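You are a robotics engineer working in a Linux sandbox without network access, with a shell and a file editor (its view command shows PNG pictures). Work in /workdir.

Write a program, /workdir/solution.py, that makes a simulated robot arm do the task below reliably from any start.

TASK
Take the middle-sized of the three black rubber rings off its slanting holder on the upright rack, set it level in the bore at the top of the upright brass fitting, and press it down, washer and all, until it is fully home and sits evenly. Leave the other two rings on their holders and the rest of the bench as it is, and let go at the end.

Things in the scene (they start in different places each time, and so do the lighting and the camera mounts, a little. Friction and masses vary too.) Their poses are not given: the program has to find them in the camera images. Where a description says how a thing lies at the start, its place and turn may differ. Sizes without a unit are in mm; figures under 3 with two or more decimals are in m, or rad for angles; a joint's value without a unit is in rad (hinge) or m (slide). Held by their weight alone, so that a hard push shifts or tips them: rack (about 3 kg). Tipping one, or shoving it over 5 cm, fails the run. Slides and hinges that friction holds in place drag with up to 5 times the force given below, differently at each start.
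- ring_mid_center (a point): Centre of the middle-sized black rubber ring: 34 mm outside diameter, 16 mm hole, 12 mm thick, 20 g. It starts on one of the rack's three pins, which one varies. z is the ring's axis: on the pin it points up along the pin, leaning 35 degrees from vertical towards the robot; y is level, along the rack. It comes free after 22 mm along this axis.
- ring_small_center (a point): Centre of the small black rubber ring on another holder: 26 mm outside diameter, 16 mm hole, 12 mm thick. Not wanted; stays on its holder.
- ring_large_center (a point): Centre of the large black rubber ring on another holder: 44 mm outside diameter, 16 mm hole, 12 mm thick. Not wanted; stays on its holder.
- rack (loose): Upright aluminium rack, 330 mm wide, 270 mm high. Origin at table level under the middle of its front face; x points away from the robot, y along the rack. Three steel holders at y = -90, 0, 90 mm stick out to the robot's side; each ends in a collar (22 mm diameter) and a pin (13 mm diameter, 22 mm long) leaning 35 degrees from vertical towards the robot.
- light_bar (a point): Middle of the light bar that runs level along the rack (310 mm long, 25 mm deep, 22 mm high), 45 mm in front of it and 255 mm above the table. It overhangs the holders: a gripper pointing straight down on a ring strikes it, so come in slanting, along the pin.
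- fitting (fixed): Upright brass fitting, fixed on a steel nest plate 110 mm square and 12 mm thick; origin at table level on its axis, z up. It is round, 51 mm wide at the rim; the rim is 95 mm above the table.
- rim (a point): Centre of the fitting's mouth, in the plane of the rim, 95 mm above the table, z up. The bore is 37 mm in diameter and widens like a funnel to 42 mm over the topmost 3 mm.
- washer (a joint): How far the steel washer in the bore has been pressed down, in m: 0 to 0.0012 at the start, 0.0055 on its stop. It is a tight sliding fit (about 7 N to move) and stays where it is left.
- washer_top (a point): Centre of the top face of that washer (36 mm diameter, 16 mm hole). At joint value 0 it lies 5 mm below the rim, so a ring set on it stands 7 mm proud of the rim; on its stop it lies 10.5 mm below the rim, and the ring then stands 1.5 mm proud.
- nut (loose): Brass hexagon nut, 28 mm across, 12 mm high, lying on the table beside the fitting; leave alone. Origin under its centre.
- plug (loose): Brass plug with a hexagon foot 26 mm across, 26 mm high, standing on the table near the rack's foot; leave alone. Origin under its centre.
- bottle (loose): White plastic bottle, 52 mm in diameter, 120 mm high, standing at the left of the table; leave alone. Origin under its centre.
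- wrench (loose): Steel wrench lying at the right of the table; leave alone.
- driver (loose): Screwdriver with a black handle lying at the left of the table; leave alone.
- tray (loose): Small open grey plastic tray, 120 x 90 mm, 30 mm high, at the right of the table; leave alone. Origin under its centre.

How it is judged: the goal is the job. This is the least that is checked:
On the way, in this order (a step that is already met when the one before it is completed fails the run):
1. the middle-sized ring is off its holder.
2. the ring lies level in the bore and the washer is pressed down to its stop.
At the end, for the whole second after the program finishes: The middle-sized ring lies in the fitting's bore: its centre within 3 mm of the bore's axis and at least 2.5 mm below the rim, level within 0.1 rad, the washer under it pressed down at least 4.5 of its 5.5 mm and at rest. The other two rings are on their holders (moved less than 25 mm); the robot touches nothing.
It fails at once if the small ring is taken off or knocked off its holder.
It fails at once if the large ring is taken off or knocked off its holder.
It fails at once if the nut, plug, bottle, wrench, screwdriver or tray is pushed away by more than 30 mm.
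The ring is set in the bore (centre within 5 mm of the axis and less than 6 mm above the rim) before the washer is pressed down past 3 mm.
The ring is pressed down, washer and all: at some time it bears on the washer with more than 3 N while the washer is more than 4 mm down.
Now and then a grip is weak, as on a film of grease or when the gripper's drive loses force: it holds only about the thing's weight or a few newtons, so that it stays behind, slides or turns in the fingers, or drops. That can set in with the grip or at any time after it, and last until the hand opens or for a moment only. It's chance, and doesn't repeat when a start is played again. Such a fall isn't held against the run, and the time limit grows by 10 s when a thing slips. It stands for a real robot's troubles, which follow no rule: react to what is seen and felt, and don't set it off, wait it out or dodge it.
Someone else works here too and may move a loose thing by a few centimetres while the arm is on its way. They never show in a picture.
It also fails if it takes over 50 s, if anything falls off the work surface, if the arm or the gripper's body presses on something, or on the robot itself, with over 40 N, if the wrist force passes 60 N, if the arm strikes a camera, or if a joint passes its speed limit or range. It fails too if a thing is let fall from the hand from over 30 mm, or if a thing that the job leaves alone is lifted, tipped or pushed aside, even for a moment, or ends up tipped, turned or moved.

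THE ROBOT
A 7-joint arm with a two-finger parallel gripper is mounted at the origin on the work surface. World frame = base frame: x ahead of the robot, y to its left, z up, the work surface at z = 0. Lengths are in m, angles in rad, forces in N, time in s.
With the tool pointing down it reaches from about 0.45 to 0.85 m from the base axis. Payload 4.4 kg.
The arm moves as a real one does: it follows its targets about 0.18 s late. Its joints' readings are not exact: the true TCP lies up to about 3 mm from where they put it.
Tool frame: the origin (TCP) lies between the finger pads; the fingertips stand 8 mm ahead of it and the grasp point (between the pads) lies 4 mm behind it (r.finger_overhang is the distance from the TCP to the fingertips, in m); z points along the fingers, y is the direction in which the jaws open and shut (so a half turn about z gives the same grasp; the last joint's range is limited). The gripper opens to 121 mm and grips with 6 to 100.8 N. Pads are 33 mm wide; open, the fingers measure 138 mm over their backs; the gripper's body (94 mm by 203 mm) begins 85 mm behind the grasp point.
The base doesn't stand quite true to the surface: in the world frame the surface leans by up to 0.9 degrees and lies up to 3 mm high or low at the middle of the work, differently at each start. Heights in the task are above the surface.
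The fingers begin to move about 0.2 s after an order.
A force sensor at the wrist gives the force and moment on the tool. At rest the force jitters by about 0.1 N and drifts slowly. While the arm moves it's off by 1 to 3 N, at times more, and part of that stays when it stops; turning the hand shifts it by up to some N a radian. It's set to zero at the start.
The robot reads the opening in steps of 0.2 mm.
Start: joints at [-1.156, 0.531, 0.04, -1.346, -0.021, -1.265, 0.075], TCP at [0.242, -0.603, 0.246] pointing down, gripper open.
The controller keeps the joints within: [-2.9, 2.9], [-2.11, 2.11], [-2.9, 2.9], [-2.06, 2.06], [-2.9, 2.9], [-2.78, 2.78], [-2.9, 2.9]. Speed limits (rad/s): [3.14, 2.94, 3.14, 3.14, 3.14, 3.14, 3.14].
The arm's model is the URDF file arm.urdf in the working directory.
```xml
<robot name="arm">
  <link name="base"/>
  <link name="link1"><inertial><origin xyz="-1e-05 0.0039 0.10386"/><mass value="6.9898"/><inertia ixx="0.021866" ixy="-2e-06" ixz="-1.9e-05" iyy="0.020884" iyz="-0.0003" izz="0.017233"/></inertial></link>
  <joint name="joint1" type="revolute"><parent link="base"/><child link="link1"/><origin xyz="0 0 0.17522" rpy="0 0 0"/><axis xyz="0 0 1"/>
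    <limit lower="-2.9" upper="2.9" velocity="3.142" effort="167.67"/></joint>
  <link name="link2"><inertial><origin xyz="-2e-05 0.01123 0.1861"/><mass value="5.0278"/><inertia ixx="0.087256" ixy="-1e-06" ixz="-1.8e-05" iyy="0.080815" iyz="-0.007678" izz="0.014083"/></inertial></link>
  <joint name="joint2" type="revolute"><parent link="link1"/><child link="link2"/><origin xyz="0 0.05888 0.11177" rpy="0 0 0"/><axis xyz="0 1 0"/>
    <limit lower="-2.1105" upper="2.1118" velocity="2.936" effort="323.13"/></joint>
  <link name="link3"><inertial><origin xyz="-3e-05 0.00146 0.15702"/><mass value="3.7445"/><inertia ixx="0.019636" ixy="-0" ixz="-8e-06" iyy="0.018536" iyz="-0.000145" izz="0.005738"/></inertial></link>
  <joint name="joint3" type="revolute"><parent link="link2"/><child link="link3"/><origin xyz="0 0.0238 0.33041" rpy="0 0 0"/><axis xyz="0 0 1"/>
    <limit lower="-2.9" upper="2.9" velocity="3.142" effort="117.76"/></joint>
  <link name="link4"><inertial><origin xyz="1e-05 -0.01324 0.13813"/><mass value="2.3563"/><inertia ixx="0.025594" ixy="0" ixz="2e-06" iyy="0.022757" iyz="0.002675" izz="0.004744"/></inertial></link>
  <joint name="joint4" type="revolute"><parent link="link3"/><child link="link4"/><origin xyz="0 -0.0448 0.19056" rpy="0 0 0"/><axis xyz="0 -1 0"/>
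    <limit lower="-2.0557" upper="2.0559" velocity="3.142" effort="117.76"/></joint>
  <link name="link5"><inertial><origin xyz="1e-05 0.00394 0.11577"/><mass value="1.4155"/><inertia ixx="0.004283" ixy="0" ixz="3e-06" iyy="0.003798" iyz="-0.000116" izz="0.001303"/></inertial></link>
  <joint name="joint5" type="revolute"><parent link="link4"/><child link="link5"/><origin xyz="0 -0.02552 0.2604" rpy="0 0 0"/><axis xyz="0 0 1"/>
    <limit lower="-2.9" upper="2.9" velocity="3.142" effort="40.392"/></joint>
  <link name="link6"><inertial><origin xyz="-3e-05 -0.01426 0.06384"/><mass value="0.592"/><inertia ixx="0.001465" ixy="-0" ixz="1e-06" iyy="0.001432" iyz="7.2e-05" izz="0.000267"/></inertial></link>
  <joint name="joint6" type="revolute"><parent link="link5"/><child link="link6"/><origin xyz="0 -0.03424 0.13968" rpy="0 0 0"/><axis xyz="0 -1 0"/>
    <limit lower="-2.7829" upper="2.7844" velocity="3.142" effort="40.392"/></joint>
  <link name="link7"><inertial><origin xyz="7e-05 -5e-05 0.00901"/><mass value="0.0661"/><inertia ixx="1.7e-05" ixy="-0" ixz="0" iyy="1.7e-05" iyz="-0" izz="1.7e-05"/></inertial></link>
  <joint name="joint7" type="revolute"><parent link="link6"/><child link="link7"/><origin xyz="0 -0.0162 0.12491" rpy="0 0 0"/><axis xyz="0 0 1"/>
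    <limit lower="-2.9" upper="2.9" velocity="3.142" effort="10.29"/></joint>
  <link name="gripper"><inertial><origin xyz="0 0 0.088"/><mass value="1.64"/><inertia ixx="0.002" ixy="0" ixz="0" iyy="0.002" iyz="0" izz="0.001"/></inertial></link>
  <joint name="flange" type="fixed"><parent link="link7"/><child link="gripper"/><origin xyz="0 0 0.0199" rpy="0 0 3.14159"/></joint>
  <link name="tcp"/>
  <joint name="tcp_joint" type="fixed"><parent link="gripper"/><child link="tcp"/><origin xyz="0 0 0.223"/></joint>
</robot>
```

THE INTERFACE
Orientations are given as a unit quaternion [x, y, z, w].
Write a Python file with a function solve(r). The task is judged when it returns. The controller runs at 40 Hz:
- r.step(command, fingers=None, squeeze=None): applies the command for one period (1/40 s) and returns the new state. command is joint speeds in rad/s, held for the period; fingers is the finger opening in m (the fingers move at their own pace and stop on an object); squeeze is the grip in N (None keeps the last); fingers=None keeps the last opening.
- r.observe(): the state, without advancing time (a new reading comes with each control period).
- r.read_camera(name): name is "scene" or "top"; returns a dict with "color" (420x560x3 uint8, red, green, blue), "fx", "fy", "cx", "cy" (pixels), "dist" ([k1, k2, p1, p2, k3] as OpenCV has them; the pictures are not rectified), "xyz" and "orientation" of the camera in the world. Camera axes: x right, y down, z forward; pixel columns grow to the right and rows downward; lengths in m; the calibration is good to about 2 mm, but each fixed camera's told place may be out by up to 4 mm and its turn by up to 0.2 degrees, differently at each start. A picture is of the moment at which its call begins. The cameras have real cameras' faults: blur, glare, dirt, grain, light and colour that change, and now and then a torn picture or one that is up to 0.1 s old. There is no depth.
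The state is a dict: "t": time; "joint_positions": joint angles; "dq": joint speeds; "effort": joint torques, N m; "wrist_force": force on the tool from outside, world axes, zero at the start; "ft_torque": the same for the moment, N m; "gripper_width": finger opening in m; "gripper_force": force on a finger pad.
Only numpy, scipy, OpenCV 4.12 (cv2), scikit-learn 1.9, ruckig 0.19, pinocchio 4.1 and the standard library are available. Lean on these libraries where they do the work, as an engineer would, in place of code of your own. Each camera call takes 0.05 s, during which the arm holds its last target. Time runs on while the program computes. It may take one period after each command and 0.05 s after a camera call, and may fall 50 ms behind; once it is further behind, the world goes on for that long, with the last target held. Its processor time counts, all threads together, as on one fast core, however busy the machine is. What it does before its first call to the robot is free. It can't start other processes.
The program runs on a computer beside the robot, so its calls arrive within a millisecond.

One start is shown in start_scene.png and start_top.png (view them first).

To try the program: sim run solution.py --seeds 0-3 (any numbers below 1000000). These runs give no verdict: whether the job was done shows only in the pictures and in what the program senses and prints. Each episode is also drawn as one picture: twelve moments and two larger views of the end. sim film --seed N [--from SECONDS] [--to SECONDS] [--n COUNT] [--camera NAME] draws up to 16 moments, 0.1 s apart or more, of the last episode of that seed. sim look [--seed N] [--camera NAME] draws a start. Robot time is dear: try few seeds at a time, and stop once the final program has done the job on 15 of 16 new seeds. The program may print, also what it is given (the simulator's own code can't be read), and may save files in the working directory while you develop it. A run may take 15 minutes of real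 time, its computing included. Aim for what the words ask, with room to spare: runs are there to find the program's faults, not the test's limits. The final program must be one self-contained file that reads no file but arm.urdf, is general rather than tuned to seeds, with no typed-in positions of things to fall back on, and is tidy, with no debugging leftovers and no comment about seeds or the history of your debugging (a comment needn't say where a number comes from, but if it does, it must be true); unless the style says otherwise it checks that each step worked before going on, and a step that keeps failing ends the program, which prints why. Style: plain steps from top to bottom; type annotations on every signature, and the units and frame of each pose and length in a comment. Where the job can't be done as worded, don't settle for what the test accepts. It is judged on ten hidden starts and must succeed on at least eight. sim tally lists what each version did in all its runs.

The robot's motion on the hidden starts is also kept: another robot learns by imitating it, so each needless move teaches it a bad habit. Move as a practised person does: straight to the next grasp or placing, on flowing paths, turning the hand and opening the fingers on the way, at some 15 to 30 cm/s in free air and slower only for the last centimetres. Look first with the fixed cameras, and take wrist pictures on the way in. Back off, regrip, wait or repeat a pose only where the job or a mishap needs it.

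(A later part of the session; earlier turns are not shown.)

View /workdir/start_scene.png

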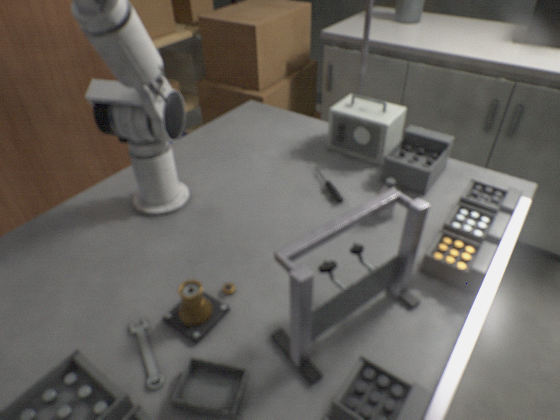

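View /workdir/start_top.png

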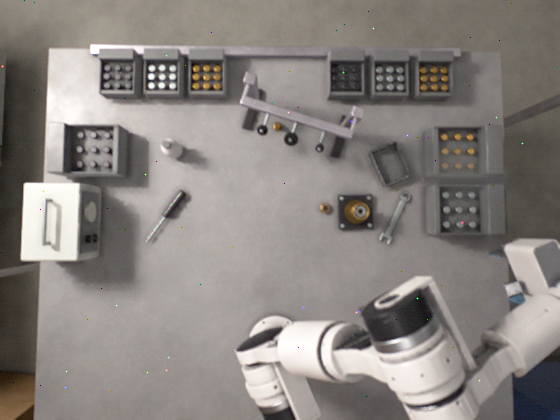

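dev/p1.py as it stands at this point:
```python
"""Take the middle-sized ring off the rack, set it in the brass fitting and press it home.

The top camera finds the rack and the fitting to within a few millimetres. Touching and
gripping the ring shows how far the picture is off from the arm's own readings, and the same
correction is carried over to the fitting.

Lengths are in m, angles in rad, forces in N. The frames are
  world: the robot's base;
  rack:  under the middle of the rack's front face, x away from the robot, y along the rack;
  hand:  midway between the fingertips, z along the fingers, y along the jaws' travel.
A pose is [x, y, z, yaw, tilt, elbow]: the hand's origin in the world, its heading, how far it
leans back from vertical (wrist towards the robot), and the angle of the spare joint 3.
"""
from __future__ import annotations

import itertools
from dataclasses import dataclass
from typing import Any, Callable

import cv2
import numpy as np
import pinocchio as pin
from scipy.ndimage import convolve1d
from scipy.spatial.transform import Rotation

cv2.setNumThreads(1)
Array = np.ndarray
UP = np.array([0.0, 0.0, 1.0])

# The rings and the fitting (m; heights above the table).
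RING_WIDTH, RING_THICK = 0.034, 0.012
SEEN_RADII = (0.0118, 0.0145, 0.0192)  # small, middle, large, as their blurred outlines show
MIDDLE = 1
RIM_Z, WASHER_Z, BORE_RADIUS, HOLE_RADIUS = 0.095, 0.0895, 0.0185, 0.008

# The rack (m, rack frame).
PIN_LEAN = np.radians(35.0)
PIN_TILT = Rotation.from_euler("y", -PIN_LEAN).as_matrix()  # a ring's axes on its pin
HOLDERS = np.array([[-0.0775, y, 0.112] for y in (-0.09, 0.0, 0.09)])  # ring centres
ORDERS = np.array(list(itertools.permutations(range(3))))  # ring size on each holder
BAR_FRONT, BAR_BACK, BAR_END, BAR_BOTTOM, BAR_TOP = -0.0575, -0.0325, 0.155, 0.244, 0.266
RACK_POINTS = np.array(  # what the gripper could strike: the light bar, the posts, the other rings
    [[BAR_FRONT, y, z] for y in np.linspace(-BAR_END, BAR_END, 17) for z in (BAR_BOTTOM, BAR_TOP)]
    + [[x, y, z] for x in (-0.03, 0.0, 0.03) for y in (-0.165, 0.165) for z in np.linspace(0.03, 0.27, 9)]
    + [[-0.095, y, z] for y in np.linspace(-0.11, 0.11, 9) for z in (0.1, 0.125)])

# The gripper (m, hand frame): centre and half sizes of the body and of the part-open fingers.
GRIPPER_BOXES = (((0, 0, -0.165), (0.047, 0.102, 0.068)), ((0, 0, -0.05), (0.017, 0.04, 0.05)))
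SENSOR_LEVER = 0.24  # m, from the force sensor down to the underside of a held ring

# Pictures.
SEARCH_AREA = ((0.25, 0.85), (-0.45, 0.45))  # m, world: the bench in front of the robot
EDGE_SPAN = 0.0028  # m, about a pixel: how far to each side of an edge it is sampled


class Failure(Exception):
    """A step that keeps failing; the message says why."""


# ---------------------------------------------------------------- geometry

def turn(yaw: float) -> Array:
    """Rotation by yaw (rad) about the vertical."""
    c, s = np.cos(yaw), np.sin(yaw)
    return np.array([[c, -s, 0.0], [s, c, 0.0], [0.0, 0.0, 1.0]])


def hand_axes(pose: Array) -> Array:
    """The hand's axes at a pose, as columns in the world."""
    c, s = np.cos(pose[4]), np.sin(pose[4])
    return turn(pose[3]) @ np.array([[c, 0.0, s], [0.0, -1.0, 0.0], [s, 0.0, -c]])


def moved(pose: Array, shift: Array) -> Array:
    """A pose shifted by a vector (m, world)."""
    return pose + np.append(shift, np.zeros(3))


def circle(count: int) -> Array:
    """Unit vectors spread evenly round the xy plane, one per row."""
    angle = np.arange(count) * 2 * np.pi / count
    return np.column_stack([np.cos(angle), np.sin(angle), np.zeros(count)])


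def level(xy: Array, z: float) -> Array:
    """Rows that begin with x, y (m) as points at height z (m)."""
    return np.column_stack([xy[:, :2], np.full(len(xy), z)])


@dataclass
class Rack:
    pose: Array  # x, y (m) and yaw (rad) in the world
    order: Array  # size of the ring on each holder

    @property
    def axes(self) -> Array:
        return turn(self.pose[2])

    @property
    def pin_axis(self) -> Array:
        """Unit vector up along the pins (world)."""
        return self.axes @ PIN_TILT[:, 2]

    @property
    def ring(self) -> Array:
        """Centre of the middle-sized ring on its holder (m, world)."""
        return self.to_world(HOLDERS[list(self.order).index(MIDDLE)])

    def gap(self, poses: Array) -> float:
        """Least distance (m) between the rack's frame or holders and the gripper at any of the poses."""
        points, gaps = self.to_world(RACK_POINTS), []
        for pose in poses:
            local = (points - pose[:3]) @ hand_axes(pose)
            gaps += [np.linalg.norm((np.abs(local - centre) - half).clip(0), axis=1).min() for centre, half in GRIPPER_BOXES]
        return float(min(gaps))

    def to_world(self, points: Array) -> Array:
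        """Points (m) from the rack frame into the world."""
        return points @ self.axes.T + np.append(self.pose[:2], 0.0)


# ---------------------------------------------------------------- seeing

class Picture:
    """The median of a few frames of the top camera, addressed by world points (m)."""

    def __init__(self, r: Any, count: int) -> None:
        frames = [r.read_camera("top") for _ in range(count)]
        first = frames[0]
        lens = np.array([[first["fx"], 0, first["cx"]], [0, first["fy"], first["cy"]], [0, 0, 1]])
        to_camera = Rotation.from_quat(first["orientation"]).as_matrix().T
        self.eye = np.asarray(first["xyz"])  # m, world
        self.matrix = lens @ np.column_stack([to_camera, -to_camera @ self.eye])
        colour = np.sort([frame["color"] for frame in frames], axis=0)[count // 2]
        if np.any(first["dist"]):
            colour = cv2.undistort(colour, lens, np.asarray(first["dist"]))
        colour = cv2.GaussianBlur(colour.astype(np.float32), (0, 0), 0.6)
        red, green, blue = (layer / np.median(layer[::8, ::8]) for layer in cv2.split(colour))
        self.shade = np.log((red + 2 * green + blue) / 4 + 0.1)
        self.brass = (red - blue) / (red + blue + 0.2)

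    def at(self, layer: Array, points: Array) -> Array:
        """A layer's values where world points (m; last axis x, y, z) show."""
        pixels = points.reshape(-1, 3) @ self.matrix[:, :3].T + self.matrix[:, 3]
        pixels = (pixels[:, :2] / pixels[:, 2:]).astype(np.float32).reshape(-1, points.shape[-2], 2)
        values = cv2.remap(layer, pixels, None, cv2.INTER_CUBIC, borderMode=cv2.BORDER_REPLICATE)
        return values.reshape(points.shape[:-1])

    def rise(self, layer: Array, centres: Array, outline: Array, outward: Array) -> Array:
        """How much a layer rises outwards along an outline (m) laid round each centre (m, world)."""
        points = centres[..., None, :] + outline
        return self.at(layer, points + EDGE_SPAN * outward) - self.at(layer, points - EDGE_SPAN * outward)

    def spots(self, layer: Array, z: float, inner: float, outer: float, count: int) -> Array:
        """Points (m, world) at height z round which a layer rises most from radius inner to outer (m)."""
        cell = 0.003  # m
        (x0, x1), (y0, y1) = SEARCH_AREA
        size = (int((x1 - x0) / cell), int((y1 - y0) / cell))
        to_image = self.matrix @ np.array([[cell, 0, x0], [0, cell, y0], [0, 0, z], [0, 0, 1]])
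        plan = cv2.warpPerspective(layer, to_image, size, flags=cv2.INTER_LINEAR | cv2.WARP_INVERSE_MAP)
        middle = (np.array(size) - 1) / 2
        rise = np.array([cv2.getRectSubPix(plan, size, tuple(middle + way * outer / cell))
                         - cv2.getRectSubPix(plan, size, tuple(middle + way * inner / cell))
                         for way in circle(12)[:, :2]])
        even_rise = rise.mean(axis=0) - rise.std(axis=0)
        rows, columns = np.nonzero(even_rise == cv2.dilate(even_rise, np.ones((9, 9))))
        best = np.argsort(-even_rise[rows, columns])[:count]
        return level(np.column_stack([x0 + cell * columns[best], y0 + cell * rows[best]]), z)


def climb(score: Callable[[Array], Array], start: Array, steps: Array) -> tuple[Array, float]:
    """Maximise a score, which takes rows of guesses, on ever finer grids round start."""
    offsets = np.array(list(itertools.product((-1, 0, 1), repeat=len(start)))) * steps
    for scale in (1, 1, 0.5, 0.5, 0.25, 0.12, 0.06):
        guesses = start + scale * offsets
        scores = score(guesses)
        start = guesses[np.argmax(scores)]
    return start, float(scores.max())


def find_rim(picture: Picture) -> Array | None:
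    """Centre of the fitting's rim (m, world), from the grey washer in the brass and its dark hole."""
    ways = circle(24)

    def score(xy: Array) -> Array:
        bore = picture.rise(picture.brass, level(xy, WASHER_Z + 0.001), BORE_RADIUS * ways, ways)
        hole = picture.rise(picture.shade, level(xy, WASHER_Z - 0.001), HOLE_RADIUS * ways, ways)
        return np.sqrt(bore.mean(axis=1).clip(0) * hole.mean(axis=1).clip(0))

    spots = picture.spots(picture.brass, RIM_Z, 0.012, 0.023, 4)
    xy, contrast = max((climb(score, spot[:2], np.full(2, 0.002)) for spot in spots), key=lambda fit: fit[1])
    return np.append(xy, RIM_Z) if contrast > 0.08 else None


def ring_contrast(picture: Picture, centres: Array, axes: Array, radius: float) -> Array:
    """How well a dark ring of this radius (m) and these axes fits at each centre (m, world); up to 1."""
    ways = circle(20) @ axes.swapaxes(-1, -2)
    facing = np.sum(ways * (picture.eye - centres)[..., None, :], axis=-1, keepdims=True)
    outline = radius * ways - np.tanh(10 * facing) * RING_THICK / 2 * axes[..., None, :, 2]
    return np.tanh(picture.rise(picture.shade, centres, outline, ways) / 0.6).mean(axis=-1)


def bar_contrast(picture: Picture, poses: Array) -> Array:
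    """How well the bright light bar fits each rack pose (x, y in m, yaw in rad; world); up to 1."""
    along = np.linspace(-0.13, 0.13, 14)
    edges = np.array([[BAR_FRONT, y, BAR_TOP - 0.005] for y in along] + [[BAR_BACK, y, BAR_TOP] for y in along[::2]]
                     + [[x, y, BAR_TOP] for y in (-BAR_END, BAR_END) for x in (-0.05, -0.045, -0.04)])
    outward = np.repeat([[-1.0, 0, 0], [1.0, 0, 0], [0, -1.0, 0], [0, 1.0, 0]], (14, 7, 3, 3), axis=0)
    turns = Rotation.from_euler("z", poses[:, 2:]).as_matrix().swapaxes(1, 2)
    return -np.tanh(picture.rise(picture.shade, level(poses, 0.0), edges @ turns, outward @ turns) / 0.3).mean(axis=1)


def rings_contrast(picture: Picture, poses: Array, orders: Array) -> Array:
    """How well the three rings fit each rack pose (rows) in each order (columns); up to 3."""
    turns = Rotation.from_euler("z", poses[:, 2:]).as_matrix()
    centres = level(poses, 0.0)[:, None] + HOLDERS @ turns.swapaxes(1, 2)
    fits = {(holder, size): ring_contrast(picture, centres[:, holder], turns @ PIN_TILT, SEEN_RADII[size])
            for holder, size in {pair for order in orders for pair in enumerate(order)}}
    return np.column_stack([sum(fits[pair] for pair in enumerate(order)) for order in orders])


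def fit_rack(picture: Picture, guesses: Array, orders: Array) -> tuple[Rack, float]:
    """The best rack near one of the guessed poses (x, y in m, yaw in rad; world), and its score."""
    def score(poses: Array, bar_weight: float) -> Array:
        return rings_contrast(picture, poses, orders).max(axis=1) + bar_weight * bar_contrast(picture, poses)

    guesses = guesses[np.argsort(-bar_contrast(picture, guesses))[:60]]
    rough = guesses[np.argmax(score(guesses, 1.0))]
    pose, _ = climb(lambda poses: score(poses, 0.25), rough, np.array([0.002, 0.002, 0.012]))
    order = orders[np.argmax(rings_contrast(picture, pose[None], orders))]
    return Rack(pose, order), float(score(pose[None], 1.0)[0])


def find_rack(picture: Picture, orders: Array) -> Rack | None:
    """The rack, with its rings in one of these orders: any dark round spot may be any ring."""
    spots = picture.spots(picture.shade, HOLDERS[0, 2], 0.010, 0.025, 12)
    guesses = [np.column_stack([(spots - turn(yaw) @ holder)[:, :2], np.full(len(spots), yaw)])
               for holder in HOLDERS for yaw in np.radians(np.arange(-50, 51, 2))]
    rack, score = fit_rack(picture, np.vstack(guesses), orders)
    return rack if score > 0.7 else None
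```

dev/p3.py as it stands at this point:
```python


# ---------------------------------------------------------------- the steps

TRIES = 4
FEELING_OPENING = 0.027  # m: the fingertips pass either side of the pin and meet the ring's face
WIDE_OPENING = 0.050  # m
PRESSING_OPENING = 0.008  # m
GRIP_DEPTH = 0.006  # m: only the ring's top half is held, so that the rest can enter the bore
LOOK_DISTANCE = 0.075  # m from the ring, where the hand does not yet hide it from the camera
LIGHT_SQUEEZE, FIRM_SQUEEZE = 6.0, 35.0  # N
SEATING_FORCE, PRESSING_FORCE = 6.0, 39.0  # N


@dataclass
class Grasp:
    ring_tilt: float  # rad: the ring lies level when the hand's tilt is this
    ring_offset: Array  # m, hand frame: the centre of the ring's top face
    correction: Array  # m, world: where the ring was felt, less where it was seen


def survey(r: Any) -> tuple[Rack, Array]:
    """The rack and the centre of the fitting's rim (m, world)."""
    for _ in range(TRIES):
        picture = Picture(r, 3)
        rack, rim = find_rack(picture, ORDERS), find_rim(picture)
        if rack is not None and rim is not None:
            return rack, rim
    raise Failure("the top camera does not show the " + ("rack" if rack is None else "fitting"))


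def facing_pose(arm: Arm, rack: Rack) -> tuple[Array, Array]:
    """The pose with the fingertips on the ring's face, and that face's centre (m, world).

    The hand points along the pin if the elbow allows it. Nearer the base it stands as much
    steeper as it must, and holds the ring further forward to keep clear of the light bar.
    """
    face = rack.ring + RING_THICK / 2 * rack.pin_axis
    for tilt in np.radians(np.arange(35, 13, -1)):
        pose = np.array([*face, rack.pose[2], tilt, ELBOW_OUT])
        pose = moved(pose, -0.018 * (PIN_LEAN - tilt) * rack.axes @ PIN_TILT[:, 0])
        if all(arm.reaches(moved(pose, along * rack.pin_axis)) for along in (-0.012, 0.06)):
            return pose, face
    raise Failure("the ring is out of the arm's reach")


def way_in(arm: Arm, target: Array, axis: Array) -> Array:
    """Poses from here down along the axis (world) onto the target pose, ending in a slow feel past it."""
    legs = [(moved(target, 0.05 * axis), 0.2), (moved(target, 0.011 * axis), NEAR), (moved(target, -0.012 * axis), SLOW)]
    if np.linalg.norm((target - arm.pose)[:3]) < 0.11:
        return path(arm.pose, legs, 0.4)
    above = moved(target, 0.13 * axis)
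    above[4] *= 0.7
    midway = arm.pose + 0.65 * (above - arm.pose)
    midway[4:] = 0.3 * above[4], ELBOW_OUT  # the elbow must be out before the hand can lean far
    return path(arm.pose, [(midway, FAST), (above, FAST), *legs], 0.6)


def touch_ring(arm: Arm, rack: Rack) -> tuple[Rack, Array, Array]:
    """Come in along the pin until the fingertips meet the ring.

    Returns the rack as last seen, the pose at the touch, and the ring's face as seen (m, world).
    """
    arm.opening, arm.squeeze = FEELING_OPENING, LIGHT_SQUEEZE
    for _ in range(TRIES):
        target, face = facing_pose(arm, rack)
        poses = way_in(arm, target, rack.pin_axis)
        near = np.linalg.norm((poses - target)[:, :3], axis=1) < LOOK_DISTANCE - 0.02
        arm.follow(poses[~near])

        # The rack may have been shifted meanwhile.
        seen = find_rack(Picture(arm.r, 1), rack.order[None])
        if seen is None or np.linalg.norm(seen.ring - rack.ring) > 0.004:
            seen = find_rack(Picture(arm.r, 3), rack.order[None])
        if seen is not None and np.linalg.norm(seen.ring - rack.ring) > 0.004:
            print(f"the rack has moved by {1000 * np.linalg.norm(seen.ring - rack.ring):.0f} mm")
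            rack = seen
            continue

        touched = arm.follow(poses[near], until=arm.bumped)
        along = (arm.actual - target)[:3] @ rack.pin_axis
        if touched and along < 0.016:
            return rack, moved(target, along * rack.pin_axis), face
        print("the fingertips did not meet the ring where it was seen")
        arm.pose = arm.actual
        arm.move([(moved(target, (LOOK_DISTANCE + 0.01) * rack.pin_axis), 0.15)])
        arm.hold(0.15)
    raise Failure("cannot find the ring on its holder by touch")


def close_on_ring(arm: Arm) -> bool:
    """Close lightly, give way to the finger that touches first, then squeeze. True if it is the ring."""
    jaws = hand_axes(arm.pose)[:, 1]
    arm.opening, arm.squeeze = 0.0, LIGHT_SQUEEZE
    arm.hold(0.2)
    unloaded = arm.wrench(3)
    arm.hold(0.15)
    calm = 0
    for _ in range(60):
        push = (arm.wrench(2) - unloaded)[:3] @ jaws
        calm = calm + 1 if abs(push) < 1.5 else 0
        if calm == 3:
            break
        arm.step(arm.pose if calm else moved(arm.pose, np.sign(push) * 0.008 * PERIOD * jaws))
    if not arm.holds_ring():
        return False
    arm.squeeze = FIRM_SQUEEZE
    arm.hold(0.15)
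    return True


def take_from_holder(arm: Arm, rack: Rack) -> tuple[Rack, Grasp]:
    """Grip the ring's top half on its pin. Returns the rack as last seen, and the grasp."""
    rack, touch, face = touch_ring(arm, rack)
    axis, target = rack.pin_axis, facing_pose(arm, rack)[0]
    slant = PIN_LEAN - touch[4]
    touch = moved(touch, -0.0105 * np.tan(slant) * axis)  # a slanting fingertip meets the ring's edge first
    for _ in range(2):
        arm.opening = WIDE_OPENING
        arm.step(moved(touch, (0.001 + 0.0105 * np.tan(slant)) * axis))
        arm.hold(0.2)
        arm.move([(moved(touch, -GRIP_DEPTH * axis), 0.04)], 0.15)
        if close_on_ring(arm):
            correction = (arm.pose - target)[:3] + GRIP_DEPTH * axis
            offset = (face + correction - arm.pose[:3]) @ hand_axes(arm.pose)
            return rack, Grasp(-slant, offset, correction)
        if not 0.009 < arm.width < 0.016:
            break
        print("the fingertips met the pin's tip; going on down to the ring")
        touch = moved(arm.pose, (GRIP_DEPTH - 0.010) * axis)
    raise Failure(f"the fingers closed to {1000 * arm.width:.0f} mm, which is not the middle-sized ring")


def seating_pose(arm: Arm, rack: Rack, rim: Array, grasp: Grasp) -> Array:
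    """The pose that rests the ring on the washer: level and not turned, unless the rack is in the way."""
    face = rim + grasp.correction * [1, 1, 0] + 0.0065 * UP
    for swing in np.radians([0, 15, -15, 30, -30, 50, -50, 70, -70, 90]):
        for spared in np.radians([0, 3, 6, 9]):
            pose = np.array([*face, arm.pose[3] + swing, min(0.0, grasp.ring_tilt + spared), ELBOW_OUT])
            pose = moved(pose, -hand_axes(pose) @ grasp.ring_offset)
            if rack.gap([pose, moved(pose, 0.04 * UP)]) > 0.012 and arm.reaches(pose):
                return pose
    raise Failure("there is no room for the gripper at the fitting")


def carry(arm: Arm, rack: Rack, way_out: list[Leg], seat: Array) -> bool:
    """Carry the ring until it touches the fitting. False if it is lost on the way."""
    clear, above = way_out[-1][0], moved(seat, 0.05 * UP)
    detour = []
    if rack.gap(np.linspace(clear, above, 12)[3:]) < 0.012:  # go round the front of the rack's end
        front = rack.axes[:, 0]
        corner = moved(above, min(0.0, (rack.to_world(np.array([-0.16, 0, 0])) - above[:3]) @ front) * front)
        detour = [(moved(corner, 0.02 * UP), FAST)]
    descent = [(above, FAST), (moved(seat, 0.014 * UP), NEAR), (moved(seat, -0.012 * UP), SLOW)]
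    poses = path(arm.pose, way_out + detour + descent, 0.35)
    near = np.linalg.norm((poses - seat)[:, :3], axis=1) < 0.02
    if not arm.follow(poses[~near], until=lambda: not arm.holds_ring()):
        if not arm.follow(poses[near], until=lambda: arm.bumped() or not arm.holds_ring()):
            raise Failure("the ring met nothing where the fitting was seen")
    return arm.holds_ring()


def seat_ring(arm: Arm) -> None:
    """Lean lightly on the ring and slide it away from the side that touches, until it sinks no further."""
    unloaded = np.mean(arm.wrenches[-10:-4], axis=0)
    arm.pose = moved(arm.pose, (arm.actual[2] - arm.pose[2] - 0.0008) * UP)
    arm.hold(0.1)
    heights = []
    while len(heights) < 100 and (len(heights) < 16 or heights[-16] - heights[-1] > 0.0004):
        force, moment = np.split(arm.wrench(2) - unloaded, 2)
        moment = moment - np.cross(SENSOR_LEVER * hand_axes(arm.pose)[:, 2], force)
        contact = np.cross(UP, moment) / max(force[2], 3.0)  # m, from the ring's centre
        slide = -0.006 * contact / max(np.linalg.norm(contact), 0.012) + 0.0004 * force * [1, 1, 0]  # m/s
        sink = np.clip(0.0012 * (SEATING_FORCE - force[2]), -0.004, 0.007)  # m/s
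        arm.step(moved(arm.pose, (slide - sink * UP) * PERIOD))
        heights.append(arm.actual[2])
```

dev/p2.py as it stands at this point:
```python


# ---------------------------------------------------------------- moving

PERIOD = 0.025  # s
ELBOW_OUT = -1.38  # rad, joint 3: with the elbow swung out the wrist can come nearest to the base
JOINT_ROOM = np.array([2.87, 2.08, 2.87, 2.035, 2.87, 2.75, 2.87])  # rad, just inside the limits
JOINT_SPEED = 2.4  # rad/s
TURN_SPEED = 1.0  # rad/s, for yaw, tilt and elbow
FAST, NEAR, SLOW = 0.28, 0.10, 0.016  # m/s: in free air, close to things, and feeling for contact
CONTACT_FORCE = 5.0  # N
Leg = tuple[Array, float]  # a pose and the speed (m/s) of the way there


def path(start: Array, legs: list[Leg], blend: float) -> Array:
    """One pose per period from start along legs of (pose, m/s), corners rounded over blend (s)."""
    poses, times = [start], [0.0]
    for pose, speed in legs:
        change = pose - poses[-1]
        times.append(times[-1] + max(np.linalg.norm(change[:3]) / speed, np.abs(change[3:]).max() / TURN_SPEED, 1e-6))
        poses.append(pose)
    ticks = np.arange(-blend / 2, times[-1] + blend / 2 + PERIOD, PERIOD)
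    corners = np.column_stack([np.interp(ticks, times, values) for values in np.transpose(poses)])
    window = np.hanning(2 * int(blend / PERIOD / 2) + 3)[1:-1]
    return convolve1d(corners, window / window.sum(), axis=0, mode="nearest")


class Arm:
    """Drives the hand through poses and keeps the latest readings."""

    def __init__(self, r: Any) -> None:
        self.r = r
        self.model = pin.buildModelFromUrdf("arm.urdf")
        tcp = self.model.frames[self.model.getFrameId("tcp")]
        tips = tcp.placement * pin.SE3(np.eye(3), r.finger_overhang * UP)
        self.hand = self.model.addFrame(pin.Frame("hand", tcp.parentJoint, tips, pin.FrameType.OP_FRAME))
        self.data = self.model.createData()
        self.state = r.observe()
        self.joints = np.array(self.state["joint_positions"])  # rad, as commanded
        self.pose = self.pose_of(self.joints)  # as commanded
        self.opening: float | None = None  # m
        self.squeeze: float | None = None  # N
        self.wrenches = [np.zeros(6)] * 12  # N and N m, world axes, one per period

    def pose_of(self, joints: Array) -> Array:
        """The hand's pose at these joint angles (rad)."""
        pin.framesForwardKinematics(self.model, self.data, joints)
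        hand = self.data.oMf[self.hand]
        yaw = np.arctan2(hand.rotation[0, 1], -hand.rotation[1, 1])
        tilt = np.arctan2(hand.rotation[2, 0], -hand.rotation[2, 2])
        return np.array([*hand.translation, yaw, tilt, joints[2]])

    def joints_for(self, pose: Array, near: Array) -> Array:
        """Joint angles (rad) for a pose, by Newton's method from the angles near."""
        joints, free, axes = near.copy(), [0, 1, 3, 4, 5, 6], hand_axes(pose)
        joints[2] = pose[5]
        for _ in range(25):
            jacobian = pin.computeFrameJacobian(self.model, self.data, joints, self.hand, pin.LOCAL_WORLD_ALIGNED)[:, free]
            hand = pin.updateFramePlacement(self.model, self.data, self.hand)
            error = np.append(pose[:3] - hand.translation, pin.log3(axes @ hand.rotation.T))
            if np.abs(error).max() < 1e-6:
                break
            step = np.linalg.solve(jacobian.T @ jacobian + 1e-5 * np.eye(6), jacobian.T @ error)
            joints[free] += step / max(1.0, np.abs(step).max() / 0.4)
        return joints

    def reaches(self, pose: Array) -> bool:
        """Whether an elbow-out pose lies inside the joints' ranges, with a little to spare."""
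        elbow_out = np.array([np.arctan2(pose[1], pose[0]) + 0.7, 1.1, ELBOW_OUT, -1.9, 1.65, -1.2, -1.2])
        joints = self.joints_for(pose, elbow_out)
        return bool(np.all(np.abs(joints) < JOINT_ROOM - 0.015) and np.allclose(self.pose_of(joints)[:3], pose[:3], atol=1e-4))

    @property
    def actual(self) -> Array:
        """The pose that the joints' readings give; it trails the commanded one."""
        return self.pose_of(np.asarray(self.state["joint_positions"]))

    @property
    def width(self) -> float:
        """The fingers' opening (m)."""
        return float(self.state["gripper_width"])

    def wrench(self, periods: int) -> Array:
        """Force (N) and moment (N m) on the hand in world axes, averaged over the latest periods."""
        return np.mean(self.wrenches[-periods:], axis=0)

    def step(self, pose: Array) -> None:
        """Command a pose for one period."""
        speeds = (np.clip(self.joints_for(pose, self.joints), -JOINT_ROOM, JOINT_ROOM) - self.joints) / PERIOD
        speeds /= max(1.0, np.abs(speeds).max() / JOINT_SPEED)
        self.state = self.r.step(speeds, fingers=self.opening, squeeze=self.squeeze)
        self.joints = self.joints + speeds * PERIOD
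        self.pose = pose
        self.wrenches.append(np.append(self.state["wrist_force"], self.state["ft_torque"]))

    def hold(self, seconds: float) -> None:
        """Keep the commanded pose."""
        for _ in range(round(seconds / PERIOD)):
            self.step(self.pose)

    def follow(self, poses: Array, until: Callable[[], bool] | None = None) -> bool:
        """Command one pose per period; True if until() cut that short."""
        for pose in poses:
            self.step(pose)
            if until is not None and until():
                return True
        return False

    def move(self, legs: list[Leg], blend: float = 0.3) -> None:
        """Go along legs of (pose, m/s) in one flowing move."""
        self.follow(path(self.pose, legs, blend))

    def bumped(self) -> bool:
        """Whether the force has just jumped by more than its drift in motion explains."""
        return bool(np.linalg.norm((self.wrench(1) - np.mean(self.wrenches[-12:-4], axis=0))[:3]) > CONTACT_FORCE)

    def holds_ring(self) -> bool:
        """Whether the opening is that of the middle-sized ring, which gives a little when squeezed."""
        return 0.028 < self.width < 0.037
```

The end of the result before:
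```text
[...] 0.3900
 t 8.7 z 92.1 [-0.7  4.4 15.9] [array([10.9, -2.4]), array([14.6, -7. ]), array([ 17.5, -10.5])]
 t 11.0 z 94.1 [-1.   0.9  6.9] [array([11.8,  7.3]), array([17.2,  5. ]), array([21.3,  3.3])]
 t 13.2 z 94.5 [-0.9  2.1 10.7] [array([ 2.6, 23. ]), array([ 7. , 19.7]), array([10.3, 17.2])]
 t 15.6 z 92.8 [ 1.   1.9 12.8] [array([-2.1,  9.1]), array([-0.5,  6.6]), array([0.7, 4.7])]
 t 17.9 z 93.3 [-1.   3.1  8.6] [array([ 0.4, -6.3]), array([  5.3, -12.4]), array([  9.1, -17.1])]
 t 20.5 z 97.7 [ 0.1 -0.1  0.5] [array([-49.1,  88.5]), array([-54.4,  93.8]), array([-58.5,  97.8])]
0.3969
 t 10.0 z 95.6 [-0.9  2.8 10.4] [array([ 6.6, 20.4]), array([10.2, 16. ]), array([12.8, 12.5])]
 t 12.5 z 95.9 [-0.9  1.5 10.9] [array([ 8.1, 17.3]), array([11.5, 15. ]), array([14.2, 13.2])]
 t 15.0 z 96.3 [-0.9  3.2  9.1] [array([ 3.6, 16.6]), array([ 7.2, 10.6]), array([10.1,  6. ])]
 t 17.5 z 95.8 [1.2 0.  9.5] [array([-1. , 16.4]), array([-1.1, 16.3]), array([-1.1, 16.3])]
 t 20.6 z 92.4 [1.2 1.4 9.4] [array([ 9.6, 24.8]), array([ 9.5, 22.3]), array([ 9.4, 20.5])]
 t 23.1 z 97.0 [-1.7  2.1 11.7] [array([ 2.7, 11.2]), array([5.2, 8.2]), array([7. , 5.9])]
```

```bash
cd /workdir/dev; python - <<'E'
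s=open('p1.py').read()
s=s.replace("SENSOR_LEVER = 0.24 ","SENSOR_LEVER = 0.257 ").replace("[-0.0775, y, 0.112]","[-0.0775, y, 0.110]")
s=s.replace('''    def gap(self, poses: Array) -> float:
        """Least distance (m) between the rack's frame or holders and the gripper at any of the poses."""
        points, gaps = self.to_world(RACK_POINTS), []
        for pose in poses:
            local = (points - pose[:3]) @ hand_axes(pose)
            gaps += [np.linalg.norm((np.abs(local - centre) - half).clip(0), axis=1).min() for centre, half in GRIPPER_BOXES]
        return float(min(gaps))
''','''    @property
    def points(self) -> Array:
        """The parts that the gripper could strike (m, world)."""
        return self.to_world(RACK_POINTS)
''')
s=s.replace('''@dataclass
class Rack:''','''def gap(points: Array, poses: Iterable[Array]) -> float:
    """Least distance (m) between some points (m, world) and the gripper at any of the poses."""
    local = np.vstack([(points - pose[:3]) @ hand_axes(pose) for pose in poses])
    return min(np.linalg.norm((np.abs(local - centre) - half).clip(0), axis=1).min() for centre, half in GRIPPER_BOXES)


@dataclass
class Rack:''').replace("Any, Callable","Any, Callable, Iterable")
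s=s.replace('''the light bar, the posts, the other rings
''','''light bar, posts, feet and rings
''').replace('''    + [[-0.095, y, z]''','''    + [[x, y, 0.012] for x in (-0.08, -0.055, -0.03) for y in (-0.165, -0.135, 0.135, 0.165)]
    + [[-0.095, y, z]''')
a=s.index('def fit_rack');s=s[:a]+'''def rack_contrast(picture: Picture, rack: Rack) -> float:
    """How well a rack's rings and light bar fit the picture; up to 4."""
    return float(rings_contrast(picture, rack.pose[None], rack.order[None])[0, 0] + bar_contrast(picture, rack.pose[None])[0])


def find_rack(picture: Picture, orders: Array) -> Rack | None:
    """The rack, with its rings in one of these orders: any dark round spot may be any ring."""
    def score(poses: Array, bar_weight: float) -> Array:
        return rings_contrast(picture, poses, orders).max(axis=1) + bar_weight * bar_contrast(picture, poses)

    spots = picture.spots(picture.shade, HOLDERS[0, 2], 0.010, 0.025, 12)
    guesses = np.vstack([np.column_stack([(spots - turn(yaw) @ holder)[:, :2], np.full(len(spots), yaw)])
                         for holder in HOLDERS for yaw in np.radians(np.arange(-50, 51, 2))])
    guesses = guesses[np.argsort(-bar_contrast(picture, guesses))[:60]]
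    rough = guesses[np.argmax(score(guesses, 1.0))]
    pose, _ = climb(lambda poses: score(poses, 0.25), rough, np.array([0.002, 0.002, 0.012]))
    rack = Rack(pose, orders[np.argmax(rings_contrast(picture, pose[None], orders))])
    return rack if rack_contrast(picture, rack) > 0.7 else None


def holder_contrast(picture: Picture, rack: Rack) -> float:
    """How well the middle-sized ring shows on its holder; up to 1."""
    return float(ring_contrast(picture, rack.ring[None], rack.axes @ PIN_TILT, SEEN_RADII[MIDDLE])[0])


def find_loose_ring(picture: Picture, first: Picture, rack: Rack, rim: Array) -> Array | None:
    """Centre of the top face (m, world) of a ring that lies flat where the first picture shows none."""
    def fit(spot: Array, z: float) -> tuple[Array, float]:
        def contrast(view: Picture, xy: Array) -> Array:
            return ring_contrast(view, level(xy, z), np.eye(3), SEEN_RADII[MIDDLE])

        under = picture.eye + (spot - picture.eye) * (z - picture.eye[2]) / (spot[2] - picture.eye[2])
        xy, now = climb(lambda guesses: contrast(picture, guesses), under[:2], np.full(2, 0.002))
        return np.append(xy, z + RING_THICK / 2), now - max(0.0, contrast(first, xy[None])[0])

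    fits = []
    for spot in picture.spots(picture.shade - first.shade, RING_THICK / 2, 0.011, 0.023, 6):
        raised, _ = fit(spot, HOLDERS[0, 2])
        if np.linalg.norm((rack.to_world(HOLDERS) - raised)[:, :2], axis=1).min() > 0.012:  # not a ring on its holder
            fits.append(fit(spot, RIM_Z if np.linalg.norm((raised - rim)[:2]) < 0.025 else RING_THICK / 2))
    face, contrast = max(fits, key=lambda found: found[1], default=(None, 0.0))
    return face if contrast > 0.12 else None
'''
open('p1.py','w').write(s)
s=open('p2.py').read()
s=s.replace('''    def holds_ring(''','''    def stop(self) -> None:
        """Take the target back to where the hand is, which it was ahead of."""
        self.step(np.append(self.actual[:3], self.pose[3:]))

    def holds_ring(''')
open('p2.py','w').write(s)
E
cat > p3.py <<'E'


# ---------------------------------------------------------------- the steps

TRIES = 4
FEELING_OPENING = 0.027  # m: the fingertips pass either side of the pin and meet the ring's face
WIDE_OPENING = 0.050  # m
PRESSING_OPENING = 0.010  # m: both fingertips bear on the ring and stay inside the rim
GRIP_DEPTH = 0.0057  # m: only the ring's top half is held, so that the rest can enter the bore
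LOOK_DISTANCE = 0.06  # m from the ring, where the hand does not yet hide it from the camera
CLEARANCE = 0.012  # m, between the gripper and the rack
LIGHT_SQUEEZE, FIRM_SQUEEZE = 6.0, 35.0  # N
PRESSING_FORCES = (39.0, 48.0)  # N: more than the washer can drag, and more still for a second try


@dataclass
class Scene:
    first: Picture  # the bench before anything was touched
    rack: Rack  # as last seen
    rim: Array  # m, world: centre of the fitting's rim, as seen
    correction: Array  # m, world, level: where things are felt, less where they are seen


@dataclass
class Grasp:
    level_tilt: float  # rad: the hand's tilt at which the ring lies level
    offset: Array  # m, hand frame: centre of the ring's top face
    way_out: list[Leg]  # takes the ring clear of where it was gripped


def survey(r: Any) -> Scene:
    """Find the rack, its rings and the fitting."""
    for _ in range(TRIES):
        picture = Picture(r, 3)
        rack, rim = find_rack(picture, ORDERS), find_rim(picture)
        if rack is not None and rim is not None:
            return Scene(picture, rack, rim, np.zeros(3))
    raise Failure("the top camera does not show the " + ("rack" if rack is None else "fitting"))


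def facing_pose(arm: Arm, rack: Rack) -> Array:
    """The pose with the fingertips on the face of the ring on its holder.

    The hand points along the pin if the elbow's range allows it. Nearer the base it stands as
    much steeper as it must, and a little towards the robot to keep clear of the light bar.
    """
    face = rack.ring + RING_THICK / 2 * rack.pin_axis  # m, world
    for tilt in np.radians(np.arange(35, 12, -1)):
        set_back = 0.018 * (PIN_LEAN - tilt)  # m, across the ring's face
        pose = np.array([*(face - set_back * rack.axes @ PIN_TILT[:, 0]), rack.pose[2], tilt, ELBOW_OUT])
        if all(arm.reaches(moved(pose, along * rack.pin_axis)) for along in (-0.012, 0.06)):
            return pose
    raise Failure("the ring is out of the arm's reach")


def way_to_holder(start: Array, target: Array, axis: Array) -> Array:
    """Poses from start down along the pin's axis (world) to the target pose, and slowly past it."""
    legs = [(moved(target, 0.055 * axis), 0.18), (moved(target, 0.012 * axis), NEAR), (moved(target, -0.013 * axis), SLOW)]
    if np.linalg.norm((target - start)[:3]) < 0.13:
        return path(start, legs, 0.4)
    above = moved(target, 0.13 * axis)
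    above[4] *= 0.7
    midway = start + 0.65 * (above - start)
    midway[4:] = 0.3 * above[4], ELBOW_OUT  # the elbow must be out before the hand can lean far
    return path(start, [(midway, FAST), (above, FAST), *legs], 0.6)


def rack_has_moved(r: Any, scene: Scene) -> bool:
    """Look at the rack again and, if someone has shifted it, note its new place."""
    for frames in (1, 3):  # a single frame may be torn, so a shift is confirmed on more
        picture = Picture(r, frames)
        seen = find_rack(picture, scene.rack.order[None])
        if seen is None or rack_contrast(picture, seen) < rack_contrast(picture, scene.rack) + 0.3:
            return False
    print(f"the rack has moved by {1000 * np.linalg.norm(seen.ring - scene.rack.ring):.0f} mm")
    scene.rack = seen
    return True


def touch_ring_on_holder(arm: Arm, scene: Scene) -> tuple[Array, Array]:
    """Come in along the pin until the fingertips meet the ring; the poses aimed at and reached."""
    arm.opening, arm.squeeze = FEELING_OPENING, LIGHT_SQUEEZE
    for _ in range(TRIES):
        target, axis = facing_pose(arm, scene.rack), scene.rack.pin_axis
        poses = way_to_holder(arm.pose, target, axis)
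        look = np.argmax(np.linalg.norm((poses - target)[:, :3], axis=1) < LOOK_DISTANCE)
        arm.follow(poses[:look])
        if rack_has_moved(arm.r, scene):
            continue
        touched = arm.follow(poses[look:], until=arm.bumped)
        along = (arm.actual - target)[:3] @ axis  # m above the face as seen
        if touched and along < 0.018:
            return target, moved(target, along * axis)
        print("the fingertips did not meet the ring where it was seen")
        arm.stop()
        arm.move([(moved(target, (LOOK_DISTANCE + 0.015) * axis), 0.15)])
    raise Failure("cannot find the ring on its holder by touch")


def grip(arm: Arm, touch: Array, axis: Array, depth: float) -> bool:
    """From the pose that touches the ring's face, reach depth (m) down its axis (world) and grip it."""
    arm.opening = WIDE_OPENING
    arm.step(moved(touch, 0.001 * axis))
    arm.hold(0.22)
    if arm.follow(path(arm.pose, [(moved(touch, -depth * axis), 0.04)], 0.15), until=lambda: arm.jolt()[2] > 2 * CONTACT_FORCE):
        arm.stop()

    # Close lightly, and give way to the finger that touches first until both bear alike.
    arm.opening, arm.squeeze = 0.0, LIGHT_SQUEEZE
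    arm.hold(0.2)
    unloaded, jaws, calm = arm.wrench(3), hand_axes(arm.pose)[:, 1], 0
    arm.hold(0.15)
    for _ in range(60):
        push = (arm.wrench(2) - unloaded)[:3] @ jaws  # N
        calm = calm + 1 if abs(push) < 1.5 else 0
        if calm == 3:
            break
        arm.step(arm.pose if calm else moved(arm.pose, np.sign(push) * 0.008 * PERIOD * jaws))
    if not arm.holds_ring():
        print(f"the fingers closed to {1000 * arm.width:.0f} mm, which is not the ring's width")
        return False
    arm.squeeze = FIRM_SQUEEZE
    arm.hold(0.15)
    return True


def take_from_holder(arm: Arm, scene: Scene) -> Grasp | None:
    """Grip the ring on its pin, and learn from that how far the picture is off."""
    target, touch = touch_ring_on_holder(arm, scene)
    rack, axis = scene.rack, scene.rack.pin_axis
    gripped = grip(arm, touch, axis, GRIP_DEPTH)
    if not gripped and 0.011 < arm.width < 0.016:  # the touch was on the pin's tip, 10 mm above the ring
        gripped = grip(arm, arm.pose, axis, 0.010)
    if not gripped:
        return None
    correction = (arm.pose - target)[:3] + GRIP_DEPTH * axis  # m, world
    scene.correction = correction * [1, 1, 0]
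    face = rack.ring + RING_THICK / 2 * axis + correction  # m, world
    way_out = [(moved(arm.pose, 0.02 * axis), 0.07), (moved(arm.pose, 0.055 * axis), 0.15)]
    return Grasp(arm.pose[4] - PIN_LEAN, (face - arm.pose[:3]) @ hand_axes(arm.pose), way_out)


def come_down(arm: Arm, target: Array, height: float) -> Array:
    """Poses from high above the bench down along the hand to height (m) short of the target, then slowly past it."""
    back = -hand_axes(target)[:, 2]
    above = moved(target, 0.12 * back)
    over = above.copy()
    over[2] = max(above[2], arm.pose[2] - 0.05)
    legs = [(over, FAST), (moved(target, 0.05 * back), 0.2), (moved(target, height * back), NEAR), (moved(target, -0.015 * back), SLOW)]
    return path(arm.pose, legs, 0.4)


def feel(arm: Arm, poses: Array, target: Array) -> bool:
    """Follow poses, and near the target pose stop at the first touch. False if there is none."""
    return arm.follow(poses, until=lambda: np.linalg.norm((arm.pose - target)[:3]) < 0.045 and arm.bumped())


def take_loose_ring(arm: Arm, scene: Scene, seen: Array) -> Grasp | None:
    """Grip a fallen ring, given its top face as seen (m, world), from a side where there is room."""
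    obstacles = scene.rack.points
    on_table = seen[2] < RIM_Z / 2
    if on_table:
        obstacles = np.vstack([obstacles, *(level(scene.rim + radius * circle(16), z) for z, radius in FITTING_PROFILE)])
    footprint = np.array([[x, side * y, 0] for x in (-0.016, 0, 0.016) for y in (0.026, 0.036) for side in (-1, 1)])
    for tilt, swing in itertools.product(np.radians([0, 10, 20]), SWINGS):
        target = np.array([*(seen + scene.correction), scene.rack.pose[2] + swing, tilt, ELBOW_OUT])
        brass_there = on_table and scene.first.at(scene.first.brass, seen + footprint @ turn(target[3]).T).max() > 0.2
        poses = come_down(arm, target, 0.02)
        if not brass_there and arm.reaches(target) and gap(obstacles, poses[:-30:3]) > CLEARANCE / 2:
            break
    else:
        raise Failure("the ring has fallen where the gripper cannot get at it")
    arm.opening, arm.squeeze = FEELING_OPENING, LIGHT_SQUEEZE
    if not feel(arm, poses, target):
        return None
    touch = moved(target, (arm.actual - target)[2] * UP)
    if not grip(arm, touch, UP, GRIP_DEPTH + 0.006 * np.tan(tilt)):  # a slanting fingertip meets the ring's edge first
        return None
    back = -hand_axes(target)[:, 2]
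    way_out = [(moved(arm.pose, 0.015 * UP), NEAR), (moved(arm.pose, (RIM_Z + 0.05 - arm.pose[2]) / back[2] * back), 0.2)]
    return Grasp(tilt, np.array([0.0, 0.0, -GRIP_DEPTH]), way_out)


def seating_pose(arm: Arm, scene: Scene, grasp: Grasp) -> Array:
    """The pose that rests the ring on the washer, level and with the rack's heading if there is room."""
    face = scene.rim + scene.correction + 0.0065 * UP  # m, world
    for swing, spared in itertools.product(SWINGS, np.radians([0, 3, 6, 9])):
        tilt = np.sign(grasp.level_tilt) * max(0.0, abs(grasp.level_tilt) - spared)
        upright = np.array([*face, arm.pose[3] + swing, 0.0, ELBOW_OUT])
        pose = np.array([*face, upright[3], tilt, ELBOW_OUT])
        pose = moved(pose, -hand_axes(pose) @ grasp.offset)
        if gap(scene.rack.points, [pose, moved(pose, 0.04 * UP), upright]) > CLEARANCE and arm.reaches(pose):
            return pose
    raise Failure("there is no room for the gripper at the fitting")


def carry(arm: Arm, scene: Scene, grasp: Grasp) -> bool:
    """Take the ring over to the fitting and lower it until it touches. False if it is lost on the way."""
    seat = seating_pose(arm, scene, grasp)
    clear, above = grasp.way_out[-1][0], moved(seat, 0.05 * UP)
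    detour = []
    if gap(scene.rack.points, np.linspace(clear, above, 12)[3:]) < CLEARANCE:  # go round the rack's end
        ahead = scene.rack.axes[:, 0]
        depth = (above[:3] - scene.rack.to_world(np.array([-0.16, 0, 0]))) @ ahead  # m
        detour = [(moved(above, 0.02 * UP - max(0.0, depth) * ahead), FAST)]
    descent = [(above, FAST), (moved(seat, 0.014 * UP), NEAR), (moved(seat, -0.015 * UP), SLOW)]
    poses = path(arm.pose, grasp.way_out + detour + descent, 0.35)

    def arrived() -> bool:
        return arm.pose[2] < seat[2] + 0.02 and np.linalg.norm((arm.pose - seat)[:2]) < 0.005 and arm.bumped()

    if not arm.follow(poses, until=lambda: not arm.holds_ring() or arrived()):
        raise Failure("the ring met nothing where the fitting was seen")
    return arm.holds_ring()


def seat_ring(arm: Arm) -> bool:
    """While the ring rests on one edge, ease it away from that edge until it is down in the bore."""
    unloaded = np.mean(arm.wrenches[-12:-4], axis=0)
    first_height = arm.actual[2]  # m, world
    for _ in range(6):
        arm.pose[2] = arm.actual[2] - 0.0012  # leans on it with about 10 N
        arm.hold(0.2)
        force, moment = np.split(arm.wrench(6) - unloaded, 2)
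        moment -= np.cross(SENSOR_LEVER * hand_axes(arm.pose)[:, 2], force)
        contact = np.cross(UP, moment) / max(force[2], 3.0)  # m, world: from the ring's centre to where it bears
        print("DBG contact",(contact*1e3).round(1),force.round(1),round(arm.actual[2]*1e3,1),arm.state['t'])
        if np.linalg.norm(contact) < 0.0115 and force[2] > 7.0 or arm.actual[2] < first_height - FUNNEL_DEPTH:
            return arm.holds_ring()

        away = -contact / np.linalg.norm(contact)
        lifted = moved(arm.pose, (arm.actual[2] + 0.0008 - arm.pose[2]) * UP)
        arm.move([(lifted, 0.04), (moved(lifted, 0.003 * away), 0.03)], 0.1)
        arm.hold(0.22)
        print("DBG wall",(arm.wrench(3) - unloaded)[:3] @ away)
        if (arm.wrench(3) - unloaded)[:3] @ away < -1.3:  # held by the bore's far wall, so it is inside
            arm.move([(moved(arm.pose, -0.0015 * away - 0.001 * UP), 0.03)], 0.1)
            return arm.holds_ring()
        if not arm.follow(path(arm.pose, [(moved(arm.pose, -0.012 * UP), SLOW)], 0.1),
                          until=lambda: (arm.wrench(1) - unloaded)[2] > CONTACT_FORCE):
            break
    print("the ring does not go into the bore")
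    return False


def let_go(arm: Arm, grasp: Grasp) -> Array:
    """Open the fingers where the ring stands; returns the upright pose that is on the ring's face."""
    arm.pose[2] = arm.actual[2]
    face = np.array([*(arm.pose[:3] + hand_axes(arm.pose) @ grasp.offset), arm.pose[3], 0.0, ELBOW_OUT])
    arm.opening = RING_WIDTH + 0.008
    arm.hold(0.15)
    arm.move([(moved(face, 0.007 * UP), 0.06)], 0.15)
    return face


def press(arm: Arm, face: Array, force: float) -> bool:
    """From just above the face pose, press with force (N) until nothing gives. True if the washer slid home."""
    arm.opening = PRESSING_OPENING
    arm.hold(0.3)
    unloaded, heights, touch_height = arm.wrench(4), [], None  # heights in m, world
    while len(heights) < 8 / PERIOD and arm.actual[2] > face[2] - 0.02:
        load = (arm.wrench(1) - unloaded)[2]  # N
        heights.append(arm.actual[2])
        if touch_height is None and load > 3.0:
            touch_height = heights[-1]
        if load > force - 3.5 and heights[-10:][0] - heights[-1] < 0.0001:
            travel = touch_height - heights[-1]
            print(f"pressed {1000 * travel:.1f} mm down to a stop, with {load:.0f} N")
            print("DBG",(touch_height-face[2])*1e3,(heights[-1]-face[2])*1e3,arm.state['t'])
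            return travel > 0.002 and heights[-1] < face[2] - 0.003
        arm.step(moved(arm.pose, -np.clip(0.00035 * (force - load), -0.005, 0.016) * PERIOD * UP))
    return False


def find_lost_ring(arm: Arm, scene: Scene) -> Array | None:
    """Get out of the camera's way; the fallen ring's top face as seen (m, world), or None if it is on its holder."""
    rack = scene.rack
    on_holder = 0.5 * holder_contrast(scene.first, rack)
    arm.opening = FEELING_OPENING
    if np.linalg.norm(arm.pose[:3] - rack.ring) < LOOK_DISTANCE:
        arm.move([(moved(facing_pose(arm, rack), (LOOK_DISTANCE + 0.015) * rack.pin_axis), 0.15)])
        if holder_contrast(Picture(arm.r, 3), rack) > scene.ring_contrast / 2:
            return None
    raised = moved(arm.pose, 0.06 * UP + 0.06 * rack.pin_axis)
    raised[4] = 0.0
    legs = [(moved(arm.pose, 0.02 * UP), 0.15), (raised, FAST)]
    for swing in (0.6, 1.0):  # rad, round the base to the elbow's side
        bearing = np.arctan2(raised[1], raised[0]) + swing
        arm.move([*legs, (np.array([0.45 * np.cos(bearing), 0.45 * np.sin(bearing), 0.30, raised[3], 0.0, ELBOW_OUT]), FAST)], 0.5)
        picture, legs = Picture(arm.r, 3), []
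        if holder_contrast(picture, rack) > scene.ring_contrast / 2:
            return None
        seen = find_loose_ring(picture, scene.first, rack, scene.rim)
        if seen is not None:
            return seen
    raise Failure("the ring is lost: it is neither on its holder nor lying flat in view")


def fit_ring(arm: Arm, scene: Scene) -> None:
    """Take, carry, seat and press the ring; after a mishap, find it and go on from where it is."""
    loose = None  # m, world: the ring's top face once it has left its holder
    for _ in range(TRIES):
        if loose is not None and loose[2] > RIM_Z and np.linalg.norm((loose - scene.rim)[:2]) < 0.003:
            face = np.array([*(loose + scene.correction), arm.pose[3], 0.0, ELBOW_OUT])
        else:
            grasp = take_from_holder(arm, scene) if loose is None else take_loose_ring(arm, scene, loose)
            if grasp is not None and carry(arm, scene, grasp):
                seat_ring(arm)
                face = let_go(arm, grasp)
                if any(press(arm, face, f) for f in PRESSING_FORCES[:1]):
                    return
        loose = find_lost_ring(arm, scene)
    raise Failure("gave up")


def solve(r: Any) -> None:
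    arm = Arm(r)
    try:
        scene = survey(r)
        fit_ring(arm, scene)
        arm.move([(moved(arm.pose, 0.06 * UP), 0.15)])
    except Failure as failure:
        print("stopped:", failure)
E
echo
```

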